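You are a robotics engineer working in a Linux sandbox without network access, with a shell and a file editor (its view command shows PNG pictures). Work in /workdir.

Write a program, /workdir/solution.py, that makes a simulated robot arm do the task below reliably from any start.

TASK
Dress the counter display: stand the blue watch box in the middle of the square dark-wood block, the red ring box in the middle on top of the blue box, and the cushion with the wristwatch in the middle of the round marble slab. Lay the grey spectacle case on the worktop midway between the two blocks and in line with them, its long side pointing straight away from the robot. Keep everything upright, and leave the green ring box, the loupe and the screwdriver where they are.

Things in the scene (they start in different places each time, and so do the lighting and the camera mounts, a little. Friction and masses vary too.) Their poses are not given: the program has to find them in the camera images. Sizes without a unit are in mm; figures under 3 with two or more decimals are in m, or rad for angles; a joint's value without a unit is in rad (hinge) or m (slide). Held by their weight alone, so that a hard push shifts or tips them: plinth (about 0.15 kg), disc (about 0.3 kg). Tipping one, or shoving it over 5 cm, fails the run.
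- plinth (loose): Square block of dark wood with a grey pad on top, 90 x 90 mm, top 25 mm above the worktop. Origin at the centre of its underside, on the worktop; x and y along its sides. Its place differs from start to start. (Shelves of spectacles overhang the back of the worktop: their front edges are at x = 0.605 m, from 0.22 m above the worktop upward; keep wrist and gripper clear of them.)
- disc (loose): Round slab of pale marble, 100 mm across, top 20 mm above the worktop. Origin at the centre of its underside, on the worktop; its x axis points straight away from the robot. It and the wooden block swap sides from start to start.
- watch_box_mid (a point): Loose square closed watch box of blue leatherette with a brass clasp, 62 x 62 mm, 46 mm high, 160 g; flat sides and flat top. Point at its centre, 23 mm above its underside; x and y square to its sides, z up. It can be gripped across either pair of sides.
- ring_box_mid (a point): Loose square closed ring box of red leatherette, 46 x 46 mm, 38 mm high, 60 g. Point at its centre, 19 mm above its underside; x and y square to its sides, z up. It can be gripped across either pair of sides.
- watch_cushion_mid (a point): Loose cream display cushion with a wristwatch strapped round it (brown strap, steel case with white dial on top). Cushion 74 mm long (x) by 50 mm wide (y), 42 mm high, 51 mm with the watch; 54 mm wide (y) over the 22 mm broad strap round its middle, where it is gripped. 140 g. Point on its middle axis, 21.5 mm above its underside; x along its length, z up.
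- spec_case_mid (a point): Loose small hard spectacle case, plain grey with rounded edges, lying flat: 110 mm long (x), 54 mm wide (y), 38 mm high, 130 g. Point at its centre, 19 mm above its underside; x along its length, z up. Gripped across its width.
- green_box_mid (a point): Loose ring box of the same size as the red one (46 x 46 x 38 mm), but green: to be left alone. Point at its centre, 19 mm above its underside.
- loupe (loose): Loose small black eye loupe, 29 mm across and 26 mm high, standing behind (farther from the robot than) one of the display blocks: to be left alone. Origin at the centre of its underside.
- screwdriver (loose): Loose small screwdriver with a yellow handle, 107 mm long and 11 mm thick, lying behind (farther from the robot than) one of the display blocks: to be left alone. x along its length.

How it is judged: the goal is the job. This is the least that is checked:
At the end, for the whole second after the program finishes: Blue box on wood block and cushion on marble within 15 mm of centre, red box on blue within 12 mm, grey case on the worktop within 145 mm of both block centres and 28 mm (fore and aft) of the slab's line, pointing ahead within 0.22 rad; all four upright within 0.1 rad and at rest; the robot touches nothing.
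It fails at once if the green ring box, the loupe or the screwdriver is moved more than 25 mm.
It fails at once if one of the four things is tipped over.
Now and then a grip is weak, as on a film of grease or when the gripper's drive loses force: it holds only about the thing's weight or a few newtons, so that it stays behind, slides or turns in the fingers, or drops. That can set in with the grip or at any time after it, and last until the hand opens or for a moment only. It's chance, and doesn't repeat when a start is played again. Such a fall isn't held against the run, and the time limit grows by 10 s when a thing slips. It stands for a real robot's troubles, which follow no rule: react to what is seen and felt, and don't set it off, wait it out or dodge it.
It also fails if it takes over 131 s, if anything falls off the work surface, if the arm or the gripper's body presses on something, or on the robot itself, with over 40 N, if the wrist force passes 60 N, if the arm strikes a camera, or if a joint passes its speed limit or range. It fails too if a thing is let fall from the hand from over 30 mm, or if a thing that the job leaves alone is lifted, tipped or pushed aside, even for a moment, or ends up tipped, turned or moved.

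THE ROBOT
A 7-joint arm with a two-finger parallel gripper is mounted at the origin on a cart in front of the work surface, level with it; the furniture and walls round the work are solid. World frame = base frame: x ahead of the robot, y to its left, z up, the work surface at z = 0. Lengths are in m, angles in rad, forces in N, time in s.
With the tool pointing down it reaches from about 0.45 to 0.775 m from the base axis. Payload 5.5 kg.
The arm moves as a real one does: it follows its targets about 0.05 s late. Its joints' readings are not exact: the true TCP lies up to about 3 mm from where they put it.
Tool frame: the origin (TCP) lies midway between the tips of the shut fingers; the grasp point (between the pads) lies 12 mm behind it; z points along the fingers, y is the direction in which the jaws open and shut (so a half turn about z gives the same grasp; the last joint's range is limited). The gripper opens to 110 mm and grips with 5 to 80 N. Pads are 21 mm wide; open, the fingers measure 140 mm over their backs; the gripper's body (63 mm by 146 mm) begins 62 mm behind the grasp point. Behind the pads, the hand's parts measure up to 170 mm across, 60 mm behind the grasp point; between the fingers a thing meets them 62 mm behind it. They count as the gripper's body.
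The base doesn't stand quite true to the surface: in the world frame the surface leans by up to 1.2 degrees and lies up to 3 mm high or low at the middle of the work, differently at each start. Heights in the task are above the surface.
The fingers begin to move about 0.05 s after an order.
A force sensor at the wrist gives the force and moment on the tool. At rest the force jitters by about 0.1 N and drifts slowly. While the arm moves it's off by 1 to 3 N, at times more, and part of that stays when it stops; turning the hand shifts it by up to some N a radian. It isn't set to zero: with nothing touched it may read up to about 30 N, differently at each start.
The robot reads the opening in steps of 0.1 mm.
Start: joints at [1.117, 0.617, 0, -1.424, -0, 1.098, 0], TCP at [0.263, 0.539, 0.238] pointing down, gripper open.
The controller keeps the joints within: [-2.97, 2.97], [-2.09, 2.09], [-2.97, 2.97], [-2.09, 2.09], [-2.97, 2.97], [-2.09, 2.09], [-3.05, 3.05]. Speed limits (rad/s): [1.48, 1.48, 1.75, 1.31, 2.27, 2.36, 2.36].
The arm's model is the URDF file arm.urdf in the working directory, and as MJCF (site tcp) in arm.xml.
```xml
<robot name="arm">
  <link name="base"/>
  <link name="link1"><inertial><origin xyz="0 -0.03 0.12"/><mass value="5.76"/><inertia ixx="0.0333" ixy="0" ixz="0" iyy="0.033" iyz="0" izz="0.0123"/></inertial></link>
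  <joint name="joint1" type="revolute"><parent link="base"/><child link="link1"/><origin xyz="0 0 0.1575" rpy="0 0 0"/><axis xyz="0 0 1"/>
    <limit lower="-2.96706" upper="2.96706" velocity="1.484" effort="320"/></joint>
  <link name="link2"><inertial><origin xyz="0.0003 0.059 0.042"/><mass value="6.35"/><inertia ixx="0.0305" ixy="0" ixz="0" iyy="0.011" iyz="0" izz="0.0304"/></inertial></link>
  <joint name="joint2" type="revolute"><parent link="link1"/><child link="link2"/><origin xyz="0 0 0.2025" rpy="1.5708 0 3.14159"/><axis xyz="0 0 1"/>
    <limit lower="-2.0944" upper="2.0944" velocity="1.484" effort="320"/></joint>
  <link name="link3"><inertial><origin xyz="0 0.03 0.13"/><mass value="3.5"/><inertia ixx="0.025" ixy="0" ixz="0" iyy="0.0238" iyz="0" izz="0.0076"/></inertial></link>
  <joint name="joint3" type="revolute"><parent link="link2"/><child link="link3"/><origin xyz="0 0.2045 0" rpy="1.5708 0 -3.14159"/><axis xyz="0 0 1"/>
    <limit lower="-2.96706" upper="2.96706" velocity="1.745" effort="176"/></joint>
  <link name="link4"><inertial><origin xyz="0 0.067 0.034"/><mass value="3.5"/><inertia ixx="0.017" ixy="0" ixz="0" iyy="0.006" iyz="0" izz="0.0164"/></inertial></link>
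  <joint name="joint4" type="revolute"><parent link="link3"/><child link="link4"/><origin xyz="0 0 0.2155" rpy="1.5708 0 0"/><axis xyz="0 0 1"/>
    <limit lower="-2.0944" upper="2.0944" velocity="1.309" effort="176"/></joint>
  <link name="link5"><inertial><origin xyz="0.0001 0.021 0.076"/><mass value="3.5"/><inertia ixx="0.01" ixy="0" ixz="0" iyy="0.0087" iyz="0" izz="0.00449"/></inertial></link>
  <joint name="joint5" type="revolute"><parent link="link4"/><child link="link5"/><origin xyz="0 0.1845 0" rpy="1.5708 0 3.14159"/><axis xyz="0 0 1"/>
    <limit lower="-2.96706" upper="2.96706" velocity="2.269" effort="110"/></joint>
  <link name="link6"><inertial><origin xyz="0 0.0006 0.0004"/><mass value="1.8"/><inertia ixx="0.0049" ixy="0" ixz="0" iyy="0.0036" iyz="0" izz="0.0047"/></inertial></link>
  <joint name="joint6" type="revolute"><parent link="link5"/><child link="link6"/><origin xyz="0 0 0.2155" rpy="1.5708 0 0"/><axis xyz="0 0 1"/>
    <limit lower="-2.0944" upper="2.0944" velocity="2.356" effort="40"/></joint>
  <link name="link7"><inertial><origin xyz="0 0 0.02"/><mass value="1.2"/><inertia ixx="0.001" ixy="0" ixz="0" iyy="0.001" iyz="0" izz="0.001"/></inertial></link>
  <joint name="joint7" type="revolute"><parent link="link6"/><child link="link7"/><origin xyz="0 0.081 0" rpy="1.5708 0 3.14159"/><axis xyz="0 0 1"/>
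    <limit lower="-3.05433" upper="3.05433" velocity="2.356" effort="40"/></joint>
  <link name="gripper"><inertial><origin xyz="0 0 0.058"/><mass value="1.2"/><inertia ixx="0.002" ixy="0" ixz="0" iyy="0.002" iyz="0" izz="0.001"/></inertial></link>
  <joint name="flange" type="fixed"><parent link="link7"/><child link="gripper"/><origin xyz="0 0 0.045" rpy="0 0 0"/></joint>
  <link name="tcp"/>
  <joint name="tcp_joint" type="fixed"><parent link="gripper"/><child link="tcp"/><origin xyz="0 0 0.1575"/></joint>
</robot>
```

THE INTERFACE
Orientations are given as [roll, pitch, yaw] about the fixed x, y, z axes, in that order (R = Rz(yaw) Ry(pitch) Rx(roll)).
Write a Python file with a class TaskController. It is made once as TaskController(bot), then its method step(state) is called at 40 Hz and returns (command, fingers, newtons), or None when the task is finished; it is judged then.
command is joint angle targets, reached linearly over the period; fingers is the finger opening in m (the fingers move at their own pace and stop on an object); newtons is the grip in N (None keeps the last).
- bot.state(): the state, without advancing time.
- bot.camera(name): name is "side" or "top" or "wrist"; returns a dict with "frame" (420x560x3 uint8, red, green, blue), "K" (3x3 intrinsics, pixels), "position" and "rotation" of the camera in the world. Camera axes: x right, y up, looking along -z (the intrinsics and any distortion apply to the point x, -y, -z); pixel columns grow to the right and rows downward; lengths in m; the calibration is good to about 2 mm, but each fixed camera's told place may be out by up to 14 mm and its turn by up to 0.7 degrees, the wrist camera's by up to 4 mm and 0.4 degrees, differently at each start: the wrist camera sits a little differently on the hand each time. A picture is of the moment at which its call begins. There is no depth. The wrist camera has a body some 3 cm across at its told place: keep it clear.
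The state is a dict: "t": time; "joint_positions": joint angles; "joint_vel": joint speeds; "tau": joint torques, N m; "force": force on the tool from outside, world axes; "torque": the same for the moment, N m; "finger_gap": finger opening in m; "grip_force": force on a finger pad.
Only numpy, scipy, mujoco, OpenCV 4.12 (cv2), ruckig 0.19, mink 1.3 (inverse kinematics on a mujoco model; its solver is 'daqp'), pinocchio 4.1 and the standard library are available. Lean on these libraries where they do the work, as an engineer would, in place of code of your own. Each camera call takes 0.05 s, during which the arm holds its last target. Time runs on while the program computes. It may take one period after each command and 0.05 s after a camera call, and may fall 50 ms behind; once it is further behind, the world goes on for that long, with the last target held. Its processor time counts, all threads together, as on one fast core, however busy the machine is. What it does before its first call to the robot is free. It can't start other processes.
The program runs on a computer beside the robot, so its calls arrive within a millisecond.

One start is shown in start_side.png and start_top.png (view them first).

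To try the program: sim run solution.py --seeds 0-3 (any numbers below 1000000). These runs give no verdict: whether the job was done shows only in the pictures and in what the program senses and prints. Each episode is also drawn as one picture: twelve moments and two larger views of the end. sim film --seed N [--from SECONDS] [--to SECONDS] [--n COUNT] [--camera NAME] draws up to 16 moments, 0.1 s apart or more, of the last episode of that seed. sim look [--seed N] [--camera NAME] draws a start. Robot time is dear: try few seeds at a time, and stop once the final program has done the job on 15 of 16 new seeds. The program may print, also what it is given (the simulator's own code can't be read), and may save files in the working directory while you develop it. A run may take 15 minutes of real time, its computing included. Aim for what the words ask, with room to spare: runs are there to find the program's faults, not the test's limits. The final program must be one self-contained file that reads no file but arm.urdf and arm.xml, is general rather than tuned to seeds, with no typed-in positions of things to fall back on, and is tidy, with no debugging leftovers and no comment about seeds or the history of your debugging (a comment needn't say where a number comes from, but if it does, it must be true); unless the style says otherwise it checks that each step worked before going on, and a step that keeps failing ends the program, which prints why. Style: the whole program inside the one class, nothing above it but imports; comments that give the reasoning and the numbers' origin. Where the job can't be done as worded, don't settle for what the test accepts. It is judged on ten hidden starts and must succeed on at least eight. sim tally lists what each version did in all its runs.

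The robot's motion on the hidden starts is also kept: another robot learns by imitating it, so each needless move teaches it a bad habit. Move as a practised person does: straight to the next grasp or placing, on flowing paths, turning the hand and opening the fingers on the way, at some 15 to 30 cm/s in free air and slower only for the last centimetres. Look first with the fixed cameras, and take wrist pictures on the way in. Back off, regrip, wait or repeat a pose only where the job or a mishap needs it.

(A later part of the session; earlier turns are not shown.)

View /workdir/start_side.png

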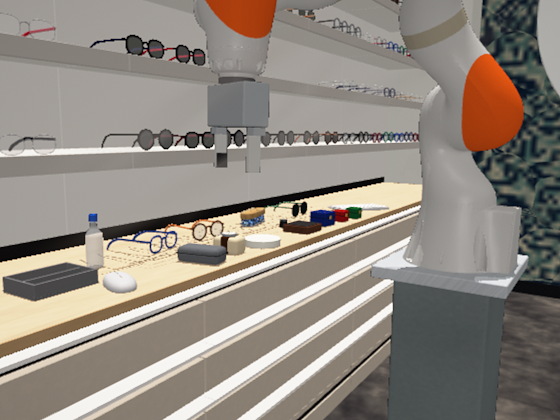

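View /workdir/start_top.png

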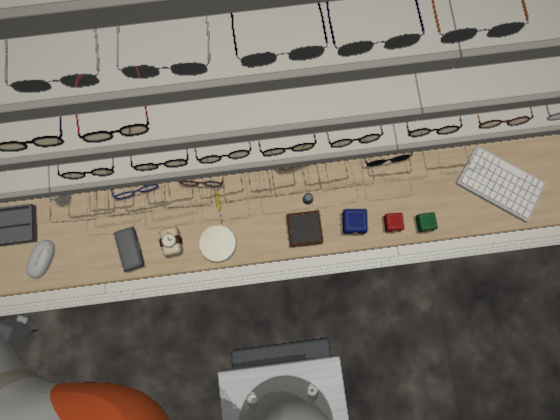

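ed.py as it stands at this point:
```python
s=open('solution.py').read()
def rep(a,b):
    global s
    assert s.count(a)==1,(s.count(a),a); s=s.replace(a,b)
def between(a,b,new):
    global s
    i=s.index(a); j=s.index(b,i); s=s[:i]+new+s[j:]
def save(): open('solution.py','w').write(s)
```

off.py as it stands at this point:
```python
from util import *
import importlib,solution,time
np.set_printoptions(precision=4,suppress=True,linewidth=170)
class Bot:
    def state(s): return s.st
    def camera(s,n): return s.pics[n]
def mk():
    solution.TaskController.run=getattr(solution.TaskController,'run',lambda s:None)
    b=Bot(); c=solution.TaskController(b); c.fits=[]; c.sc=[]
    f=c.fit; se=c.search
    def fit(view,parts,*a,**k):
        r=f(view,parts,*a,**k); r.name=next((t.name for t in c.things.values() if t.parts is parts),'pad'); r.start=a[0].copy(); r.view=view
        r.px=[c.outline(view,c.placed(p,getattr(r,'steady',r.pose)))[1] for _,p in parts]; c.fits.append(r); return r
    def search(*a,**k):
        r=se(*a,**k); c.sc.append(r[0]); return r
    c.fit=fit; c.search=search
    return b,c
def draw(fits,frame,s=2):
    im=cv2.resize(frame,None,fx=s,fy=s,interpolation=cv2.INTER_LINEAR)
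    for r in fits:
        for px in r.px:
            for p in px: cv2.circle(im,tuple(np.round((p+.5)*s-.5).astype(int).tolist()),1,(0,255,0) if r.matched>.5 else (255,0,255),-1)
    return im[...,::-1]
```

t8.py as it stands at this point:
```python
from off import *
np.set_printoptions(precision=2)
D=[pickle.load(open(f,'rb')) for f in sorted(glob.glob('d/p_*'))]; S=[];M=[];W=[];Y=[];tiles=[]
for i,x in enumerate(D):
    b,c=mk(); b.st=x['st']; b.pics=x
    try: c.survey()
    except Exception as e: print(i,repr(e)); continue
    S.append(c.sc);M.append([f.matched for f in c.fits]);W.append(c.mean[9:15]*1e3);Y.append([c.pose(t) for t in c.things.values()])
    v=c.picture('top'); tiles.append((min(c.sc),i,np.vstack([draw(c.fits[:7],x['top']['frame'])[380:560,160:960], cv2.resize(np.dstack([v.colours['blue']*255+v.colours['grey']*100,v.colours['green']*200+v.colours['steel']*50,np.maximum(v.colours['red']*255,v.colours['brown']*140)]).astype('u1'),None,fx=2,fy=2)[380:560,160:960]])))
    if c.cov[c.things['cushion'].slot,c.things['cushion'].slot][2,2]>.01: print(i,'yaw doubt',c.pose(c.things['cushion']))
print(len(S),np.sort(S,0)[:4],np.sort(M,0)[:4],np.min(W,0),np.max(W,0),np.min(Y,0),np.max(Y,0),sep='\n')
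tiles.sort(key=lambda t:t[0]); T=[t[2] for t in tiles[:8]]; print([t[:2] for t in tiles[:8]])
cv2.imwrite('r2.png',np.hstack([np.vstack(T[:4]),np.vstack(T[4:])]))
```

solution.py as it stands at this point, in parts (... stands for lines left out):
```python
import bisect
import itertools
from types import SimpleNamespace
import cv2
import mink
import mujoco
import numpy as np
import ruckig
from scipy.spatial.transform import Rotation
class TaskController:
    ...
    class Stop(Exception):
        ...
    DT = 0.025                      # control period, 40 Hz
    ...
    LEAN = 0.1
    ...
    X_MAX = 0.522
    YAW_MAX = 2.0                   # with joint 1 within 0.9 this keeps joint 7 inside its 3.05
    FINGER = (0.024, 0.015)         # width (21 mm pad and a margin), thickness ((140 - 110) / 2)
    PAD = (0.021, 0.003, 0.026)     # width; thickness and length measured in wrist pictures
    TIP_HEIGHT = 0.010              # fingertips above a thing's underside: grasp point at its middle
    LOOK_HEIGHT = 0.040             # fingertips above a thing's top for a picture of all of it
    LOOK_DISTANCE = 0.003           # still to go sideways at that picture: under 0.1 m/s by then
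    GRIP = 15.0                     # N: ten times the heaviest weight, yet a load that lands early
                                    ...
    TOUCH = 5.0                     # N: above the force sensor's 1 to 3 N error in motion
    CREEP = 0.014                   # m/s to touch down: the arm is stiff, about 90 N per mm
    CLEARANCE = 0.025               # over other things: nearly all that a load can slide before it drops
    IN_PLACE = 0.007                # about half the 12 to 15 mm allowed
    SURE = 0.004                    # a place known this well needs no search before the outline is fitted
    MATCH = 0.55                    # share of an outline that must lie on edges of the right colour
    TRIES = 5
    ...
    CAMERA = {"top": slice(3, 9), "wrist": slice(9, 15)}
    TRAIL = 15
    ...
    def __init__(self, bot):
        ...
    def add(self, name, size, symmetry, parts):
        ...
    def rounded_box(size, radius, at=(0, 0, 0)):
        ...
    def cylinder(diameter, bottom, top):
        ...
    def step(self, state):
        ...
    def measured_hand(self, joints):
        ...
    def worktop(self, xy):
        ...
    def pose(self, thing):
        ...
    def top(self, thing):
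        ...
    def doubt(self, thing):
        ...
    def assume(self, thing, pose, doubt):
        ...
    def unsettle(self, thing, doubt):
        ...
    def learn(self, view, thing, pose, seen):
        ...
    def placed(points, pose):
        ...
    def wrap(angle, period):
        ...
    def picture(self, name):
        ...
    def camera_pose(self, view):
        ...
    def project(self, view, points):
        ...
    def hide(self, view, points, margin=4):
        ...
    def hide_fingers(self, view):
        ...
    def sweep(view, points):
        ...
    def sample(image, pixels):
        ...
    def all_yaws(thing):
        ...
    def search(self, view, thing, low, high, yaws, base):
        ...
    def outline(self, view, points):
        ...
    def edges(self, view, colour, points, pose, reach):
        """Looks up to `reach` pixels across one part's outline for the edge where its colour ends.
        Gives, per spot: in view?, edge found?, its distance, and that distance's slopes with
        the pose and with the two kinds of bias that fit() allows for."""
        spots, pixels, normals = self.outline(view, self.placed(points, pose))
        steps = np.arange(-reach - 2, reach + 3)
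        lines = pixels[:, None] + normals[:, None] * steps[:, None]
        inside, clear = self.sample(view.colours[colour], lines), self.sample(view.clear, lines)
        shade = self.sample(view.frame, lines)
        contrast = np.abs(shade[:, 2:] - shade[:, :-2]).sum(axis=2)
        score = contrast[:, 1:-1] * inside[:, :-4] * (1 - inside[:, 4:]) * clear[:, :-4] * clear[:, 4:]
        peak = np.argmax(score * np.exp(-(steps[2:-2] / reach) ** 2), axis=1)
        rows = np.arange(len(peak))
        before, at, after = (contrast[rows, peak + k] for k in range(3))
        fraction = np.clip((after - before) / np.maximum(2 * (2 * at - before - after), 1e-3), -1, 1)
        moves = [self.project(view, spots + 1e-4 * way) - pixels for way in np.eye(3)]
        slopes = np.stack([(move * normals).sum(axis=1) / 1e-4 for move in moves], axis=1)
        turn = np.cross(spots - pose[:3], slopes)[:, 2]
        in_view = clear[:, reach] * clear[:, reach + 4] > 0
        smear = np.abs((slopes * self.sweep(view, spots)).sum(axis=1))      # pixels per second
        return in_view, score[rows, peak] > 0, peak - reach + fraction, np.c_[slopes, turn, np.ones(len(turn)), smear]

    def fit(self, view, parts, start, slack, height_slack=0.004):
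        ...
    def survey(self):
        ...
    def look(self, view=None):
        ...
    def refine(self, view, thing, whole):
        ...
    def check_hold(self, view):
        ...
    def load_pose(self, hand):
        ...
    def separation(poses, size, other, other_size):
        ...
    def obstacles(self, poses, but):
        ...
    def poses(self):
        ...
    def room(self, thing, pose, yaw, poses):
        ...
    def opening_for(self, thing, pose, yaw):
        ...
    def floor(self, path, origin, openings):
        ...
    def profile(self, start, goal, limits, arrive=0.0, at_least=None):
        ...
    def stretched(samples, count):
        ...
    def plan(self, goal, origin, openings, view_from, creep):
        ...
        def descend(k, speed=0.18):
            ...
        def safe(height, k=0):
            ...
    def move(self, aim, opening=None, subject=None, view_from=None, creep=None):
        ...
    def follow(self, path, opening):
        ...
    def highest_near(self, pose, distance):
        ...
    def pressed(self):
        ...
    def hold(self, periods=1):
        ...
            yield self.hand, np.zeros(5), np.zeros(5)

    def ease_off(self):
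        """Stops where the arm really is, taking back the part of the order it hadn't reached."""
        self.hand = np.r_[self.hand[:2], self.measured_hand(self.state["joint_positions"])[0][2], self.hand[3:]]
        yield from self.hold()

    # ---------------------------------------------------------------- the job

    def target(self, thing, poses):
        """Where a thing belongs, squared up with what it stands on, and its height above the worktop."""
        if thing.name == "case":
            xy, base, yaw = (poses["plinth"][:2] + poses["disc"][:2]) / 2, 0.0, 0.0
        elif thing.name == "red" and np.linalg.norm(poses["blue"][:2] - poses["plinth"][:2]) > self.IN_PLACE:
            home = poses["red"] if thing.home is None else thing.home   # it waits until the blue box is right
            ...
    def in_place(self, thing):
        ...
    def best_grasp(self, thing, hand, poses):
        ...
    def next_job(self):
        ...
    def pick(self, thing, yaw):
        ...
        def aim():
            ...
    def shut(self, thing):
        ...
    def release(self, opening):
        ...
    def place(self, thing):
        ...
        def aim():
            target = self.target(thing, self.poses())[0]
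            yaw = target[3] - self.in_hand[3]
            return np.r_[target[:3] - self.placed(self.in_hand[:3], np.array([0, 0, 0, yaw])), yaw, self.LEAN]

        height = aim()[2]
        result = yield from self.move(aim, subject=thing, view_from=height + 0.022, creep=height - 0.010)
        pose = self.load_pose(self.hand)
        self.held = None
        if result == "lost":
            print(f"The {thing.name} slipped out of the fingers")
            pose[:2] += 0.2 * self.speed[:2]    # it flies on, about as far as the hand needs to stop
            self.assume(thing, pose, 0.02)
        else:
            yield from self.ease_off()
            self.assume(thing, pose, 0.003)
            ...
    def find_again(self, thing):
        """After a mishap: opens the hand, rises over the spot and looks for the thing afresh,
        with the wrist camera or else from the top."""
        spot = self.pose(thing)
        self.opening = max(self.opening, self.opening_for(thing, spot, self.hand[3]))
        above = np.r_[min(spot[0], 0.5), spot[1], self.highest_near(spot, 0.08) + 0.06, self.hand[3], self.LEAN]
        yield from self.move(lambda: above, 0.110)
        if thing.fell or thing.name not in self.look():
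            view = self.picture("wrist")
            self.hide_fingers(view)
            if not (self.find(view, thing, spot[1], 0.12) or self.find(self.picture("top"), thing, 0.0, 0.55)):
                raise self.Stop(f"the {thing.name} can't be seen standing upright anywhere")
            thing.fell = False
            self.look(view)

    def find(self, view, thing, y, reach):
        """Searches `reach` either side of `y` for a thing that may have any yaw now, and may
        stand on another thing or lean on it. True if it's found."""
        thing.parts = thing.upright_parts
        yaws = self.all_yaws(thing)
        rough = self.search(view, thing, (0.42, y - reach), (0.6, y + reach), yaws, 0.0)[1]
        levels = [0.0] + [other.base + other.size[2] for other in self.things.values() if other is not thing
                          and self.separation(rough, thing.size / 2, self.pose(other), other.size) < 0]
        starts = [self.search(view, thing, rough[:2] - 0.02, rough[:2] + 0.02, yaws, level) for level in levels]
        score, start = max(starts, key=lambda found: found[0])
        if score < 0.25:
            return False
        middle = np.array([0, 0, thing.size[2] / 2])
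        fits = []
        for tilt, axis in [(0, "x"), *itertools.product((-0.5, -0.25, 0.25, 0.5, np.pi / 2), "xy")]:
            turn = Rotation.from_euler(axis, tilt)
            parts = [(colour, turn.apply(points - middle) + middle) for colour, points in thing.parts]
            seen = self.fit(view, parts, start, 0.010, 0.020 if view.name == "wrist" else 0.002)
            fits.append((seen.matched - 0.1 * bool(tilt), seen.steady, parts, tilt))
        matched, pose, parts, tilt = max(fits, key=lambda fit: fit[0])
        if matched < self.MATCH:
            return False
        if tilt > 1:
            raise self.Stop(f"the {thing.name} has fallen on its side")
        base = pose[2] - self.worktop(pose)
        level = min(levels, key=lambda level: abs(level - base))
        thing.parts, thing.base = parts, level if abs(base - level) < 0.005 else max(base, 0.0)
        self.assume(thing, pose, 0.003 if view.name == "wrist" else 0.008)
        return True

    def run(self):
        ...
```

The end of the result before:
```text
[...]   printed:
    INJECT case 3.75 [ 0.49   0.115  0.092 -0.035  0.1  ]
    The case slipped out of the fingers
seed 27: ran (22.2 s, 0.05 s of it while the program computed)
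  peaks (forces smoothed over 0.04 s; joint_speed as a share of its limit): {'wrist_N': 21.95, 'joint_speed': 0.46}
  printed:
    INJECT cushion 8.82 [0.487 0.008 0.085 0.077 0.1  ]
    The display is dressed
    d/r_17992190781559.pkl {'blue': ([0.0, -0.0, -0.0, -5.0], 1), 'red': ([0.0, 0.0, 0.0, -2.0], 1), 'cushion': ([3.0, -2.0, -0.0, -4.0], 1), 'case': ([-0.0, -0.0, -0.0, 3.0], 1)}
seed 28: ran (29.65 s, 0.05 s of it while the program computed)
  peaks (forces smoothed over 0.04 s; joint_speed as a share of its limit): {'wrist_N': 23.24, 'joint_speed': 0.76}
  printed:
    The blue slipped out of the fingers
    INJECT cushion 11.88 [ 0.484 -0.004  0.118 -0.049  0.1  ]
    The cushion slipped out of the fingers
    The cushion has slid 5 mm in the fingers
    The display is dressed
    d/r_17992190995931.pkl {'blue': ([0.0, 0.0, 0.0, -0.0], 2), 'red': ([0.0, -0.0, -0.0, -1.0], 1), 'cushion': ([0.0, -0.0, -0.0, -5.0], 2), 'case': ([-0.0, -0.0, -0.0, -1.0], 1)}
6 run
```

```bash
cd /workdir; sim film --seed 20 --from 13.7 --to 14.2 --n 6 --camera wrist; sim film --seed 26 --from 3.7 --to 4.2 --n 6 --camera wrist; python show.py d/r_17992190641856.pkl | head -5; python -c "
import cv2,glob,os,numpy as np
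F=sorted(glob.glob('pics/part*'),key=os.path.getmtime)[-2:]; I=[cv2.imread(f) for f in F]+[cv2.resize(cv2.imread('r0.png'),None,fx=1200/1792,fy=1200/1792)]
w=max(i.shape[1] for i in I); cv2.imwrite('r2.png',np.vstack([np.pad(i,((0,0),(0,w-i.shape[1]),(0,0))) for i in I]))"
```

View /workdir/r2.png

```text
picture: /workdir/pics/part_1_20.png
picture: /workdir/pics/part_2_26.png
0.00-2.20 arrived None [ 0.  0. -0.  0.  0.] [497.8 355.8  11.2 -44.4 100. ]
2.42-3.88 lost case [  4.4  96.1  84.1 -12.    0. ] [485.8  94.6  94.4 -12.  100. ]
3.88-4.65 arrived None [ 0.  0. -0. -0.  0.] [483.2  38.7  98.4 -12.  100. ]
pic 0.00 top
pic 0.05 wrist
```

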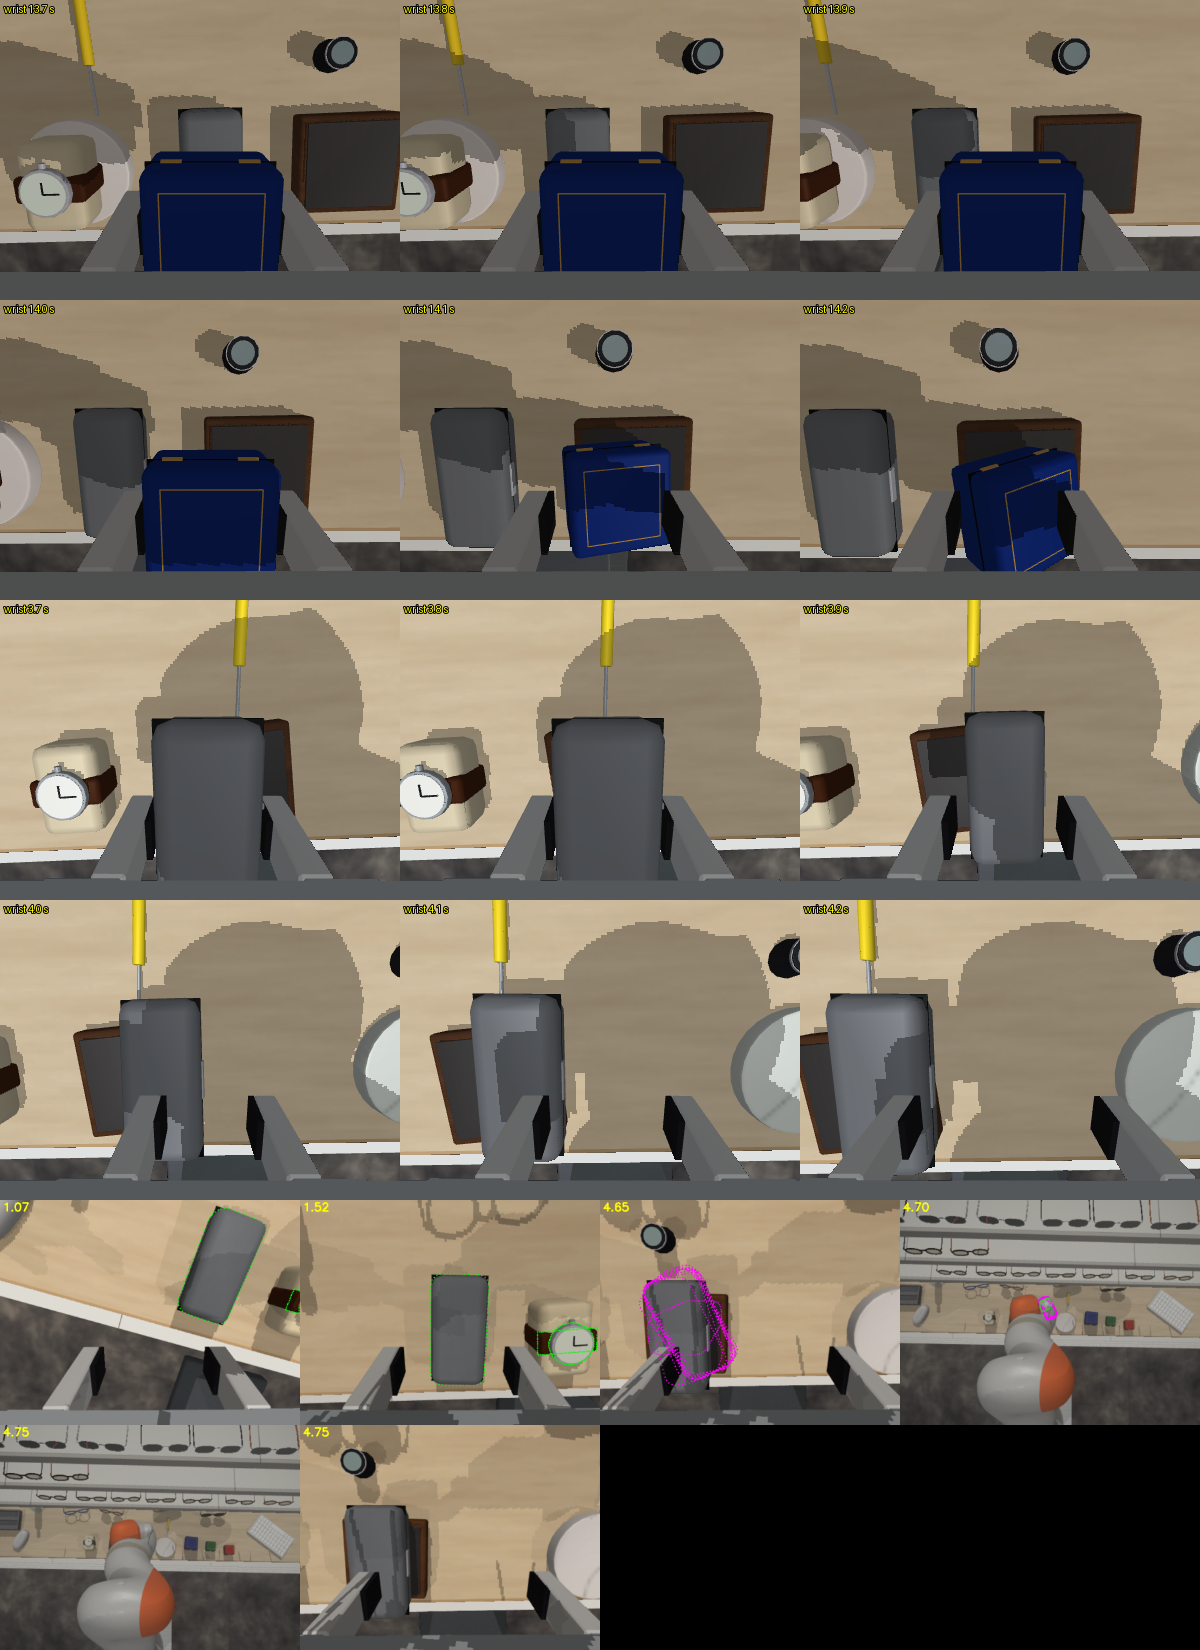

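```bash
cd /workdir; python - <<'E'
from ed import *
rep('''        score = contrast[:, 1:-1] * inside[:, :-4] * (1 - inside[:, 4:]) * clear[:, :-4] * clear[:, 4:]
''','''        score = contrast[:, 1:-1] * inside[:, :-4] * clear[:, :-4] * clear[:, 4:]
        # Where grey lies on grey the colour doesn't end, and a clear step in brightness must do.
        score *= np.where(inside[:, 4:], 0.001 * (colour == "grey") * (score > 30), 1)
''')
rep('''            pose[:2] += 0.2 * self.speed[:2]    # it flies on, about as far as the hand needs to stop
            self.assume(thing, pose, 0.02)
''','''            self.assume(thing, pose, 0.02)
            self.opening = thing.size[1] + 0.01
            yield from self.pull_up()
''')
rep('''    # ---------------------------------------------------------------- the job
''','''    def pull_up(self):
        """Ends a descent at once and brakes hard while rising: a fallen load lies right below."""
        hand, speed = self.hand.copy(), self.speed.copy()
        hand[2] = max(hand[2], self.measured_hand(self.state["joint_positions"])[0][2])
        speed[2] = max(speed[2], 0)
        for share in (0.2, 0.4, 0.6, 0.8, 1.0):
            now = (1 - share) * speed + share * np.array([0, 0, 0.17, 0, 0])
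            hand = hand + now * self.DT
            yield hand, now, np.zeros(5)

    # ---------------------------------------------------------------- the job
''')
between("        above = np.r_[min(spot","        yield from self.move(lambda: above",'''        x, y = self.hand[:2] if thing.fell else spot[:2]
        height = max(self.highest_near(spot, 0.08) + 0.06, self.hand[2] + 0.035 * thing.fell)
        above = np.array([min(x, 0.5), y, height, self.hand[3], self.LEAN])
''')
between("        starts = [self.search","        middle = np.array",'''        matches = [self.search(view, thing, rough[:2] - 0.025, rough[:2] + 0.025, [yaw], level)
                   for level in levels for yaw in yaws]
        starts = [pose for score, pose in sorted(matches, key=lambda match: -match[0])[:6] if score > 0.25]
        if not starts:
            return False
        height_slack = 0.020 if view.name == "wrist" else 0.002
        start = max(starts, key=lambda pose: self.fit(view, thing.parts, pose, 0.010, height_slack).matched)
''')
rep('0.010, 0.020 if view.name == "wrist" else 0.002)','0.010, height_slack)')
save()
E
cat > t10.py <<'E'
from off import *
import sys
def go(f,t,name,y):
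    D=pickle.load(open(f,'rb')); b,c=mk(); c.mean[:]=0; c.mean[:16]=D['mean'][:16]
    for n,p in D['poses'].items(): c.mean[c.things[n].slot]=p[[0,1,3]]
    p=min(D['pics'],key=lambda p:abs(p['st']['t']-t)); b.st=p['st']; b.pics={'wrist':p}; v=c.picture('wrist'); c.hide_fingers(v); t0=time.process_time()
    try: r=c.find(v,c.things[name],y,.12)
    except Exception as e: r=e
    print(r,time.process_time()-t0,c.pose(c.things[name]),c.things[name].base,[round(f.matched,2) for f in c.fits])
    return draw([max(c.fits,key=lambda f:f.matched)],p['frame'])
cv2.imwrite('r2.png',np.hstack([go('d/r_17992190641856.pkl',4.65,'case',.09),go('d/r_17992189088503.pkl',24.23,'red',-.27)]))
E
python t10.py; python t8.py | head -9
```

View /workdir/r2.png

```text
False 0.068895594 [ 0.4832  0.0387  0.0004 -0.012 ] 0.0 [np.float64(0.39), np.float64(0.25), np.float64(0.21), np.float64(0.36), np.float64(0.29), np.float64(0.2), np.float64(0.39), np.float64(0.37), np.float64(0.34), np.float64(0.34), np.float64(0.39), np.float64(0.35), np.float64(0.32), np.float64(0.41), np.float64(0.26), np.float64(0.27), np.float64(0.27)]
the red has fallen on its side 0.04437670599999999 [ 0.4776 -0.2702  0.0006  0.1052] 0.0 [np.float64(0.36), np.float64(0.37), np.float64(0.33), np.float64(0.34), np.float64(0.19), np.float64(0.29), np.float64(0.37), np.float64(0.62), np.float64(0.48), np.float64(0.44), np.float64(0.27), np.float64(0.41), np.float64(0.61), np.float64(0.61), np.float64(0.33), np.float64(0.41), np.float64(0.98)]
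56
[[0.97 0.83 0.89 0.87 0.86 0.66 0.53]
 [0.98 0.88 0.89 0.88 0.87 0.67 0.62]
 [0.98 0.88 0.9  0.88 0.87 0.69 0.64]
 [0.98 0.89 0.91 0.88 0.87 0.69 0.65]]
[[0.9  0.79 0.83 0.75 0.9  1.   0.8  1.  ]
 [0.92 0.84 0.96 0.78 0.9  1.   0.8  1.  ]
 [0.95 0.84 0.96 0.79 0.95 1.   0.87 1.  ]
 [0.97 0.91 1.   0.88 0.95 1.   0.87 1.  ]]
```

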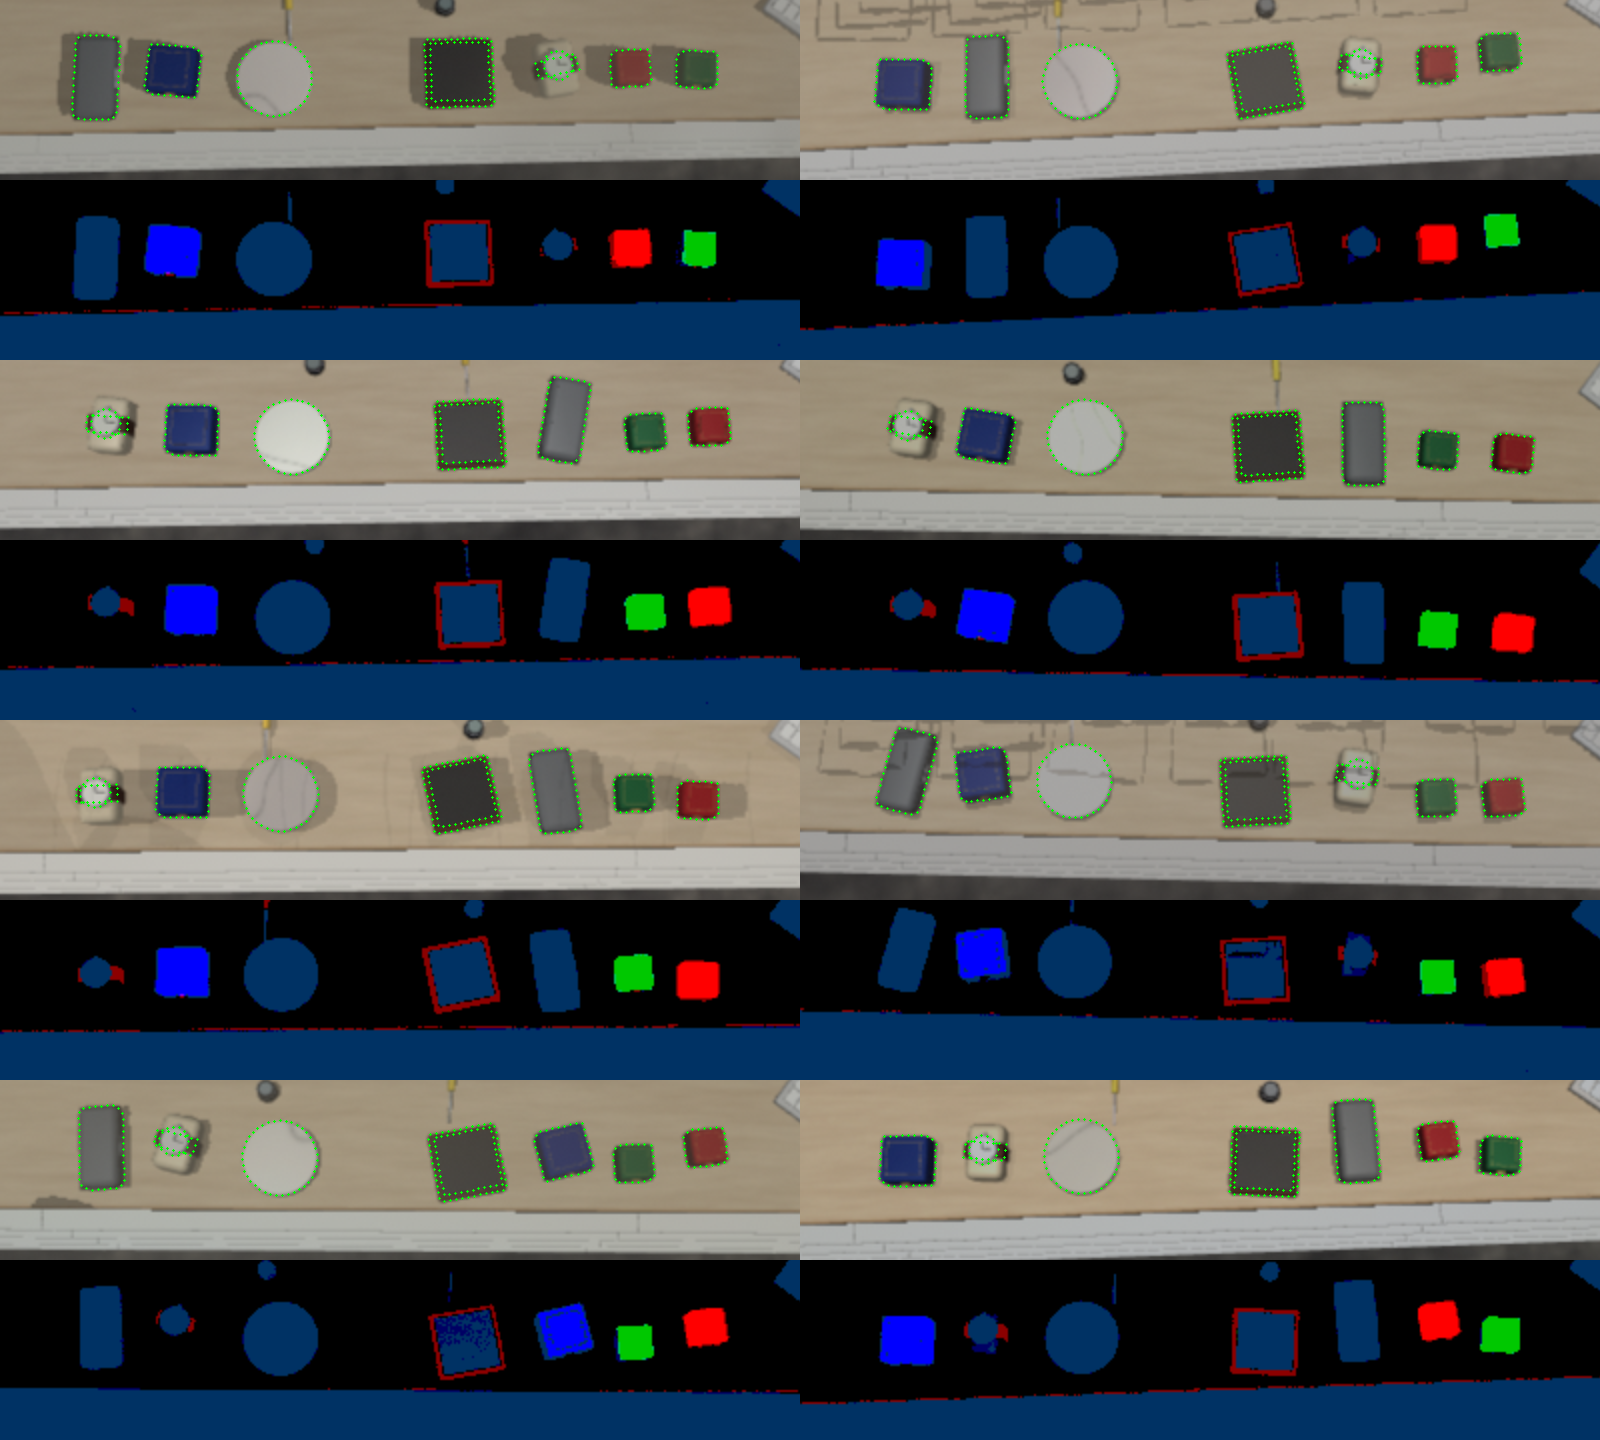

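```bash
cd /workdir; sed -i 's/return draw(\[max(c.fits,key=lambda f:f.matched)\],p\[.frame.\])/print([(f.start.round(3),f.steady.round(3)) for f in c.fits[:6]]); im=p["frame"].copy(); im[v.clear==0]\/\/=2; im[v.colours["grey"],2]+=60; return np.vstack([draw([max(c.fits,key=lambda f:f.matched)],p["frame"]),draw(c.fits[:6],im)])/' t10.py; python t10.py | cut -c1-900
```

View /workdir/r2.png

```text
False 0.07470906200000005 [ 0.4832  0.0387  0.0004 -0.012 ] 0.0 [np.float64(0.39), np.float64(0.25), np.float64(0.21), np.float64(0.36), np.float64(0.29), np.float64(0.2), np.float64(0.39), np.float64(0.37), np.float64(0.34), np.float64(0.34), np.float64(0.39), np.float64(0.35), np.float64(0.32), np.float64(0.41), np.float64(0.26), np.float64(0.27), np.float64(0.27)]
[(array([0.489, 0.105, 0.001, 0.262]), array([ 0.485,  0.112, -0.012,  0.162])), (array([0.499, 0.103, 0.026, 0.524]), array([0.493, 0.105, 0.007, 0.381])), (array([0.491, 0.109, 0.001, 0.524]), array([0.491, 0.103, 0.007, 0.438])), (array([0.489, 0.103, 0.001, 0.   ]), array([ 0.484,  0.111, -0.011,  0.154])), (array([0.499, 0.105, 0.026, 0.262]), array([ 0.489,  0.113, -0.   ,  0.233])), (array([0.489, 0.115, 0.001, 0.785]), array([0.488, 0.112, 0.003, 0.781]))]
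the red has fallen on its side 0.04719396099999984 [ 0.4776 -0.2702  0.0006  0.1052] 0.0 [np.float64(0.36), np.float64(0.37), np.float64(0.33), np.float64(0.34), np.float64(0.19), np.float64(0.29), np.float64(0.37), np.float64(0.62), np.float64(0.48), np.float64(0.44), np.float64(0.27), np.float64(0.41), np.float64(0.61), np.float64(0.61), np.float64(0.33), np.float64(0.41), np.float64(0.98)]
[(array([ 0.473, -0.267,  0.001,  0.262]), array([ 0.472, -0.268, -0.012,  0.148])), (array([ 0.473, -0.269,  0.001,  0.   ]), array([ 0.472, -0.268, -0.012,  0.127])), (array([ 0.473, -0.267,  0.001,  0.524]), array([ 0.472, -0.268, -0.011,  0.181])), (array([ 0.473, -0.267,  0.001, -0.262]), array([ 0.472, -0.267, -0.011,  0.078])), (array([ 0.473, -0.267,  0.001, -0.785]), array([ 0.471, -0.268, -0.014, -1.123])), (array([ 0.473, -0.267,  0.001, -0.524]), array([ 0.472, -0.266, -0.008, -0.08 ]))]
```

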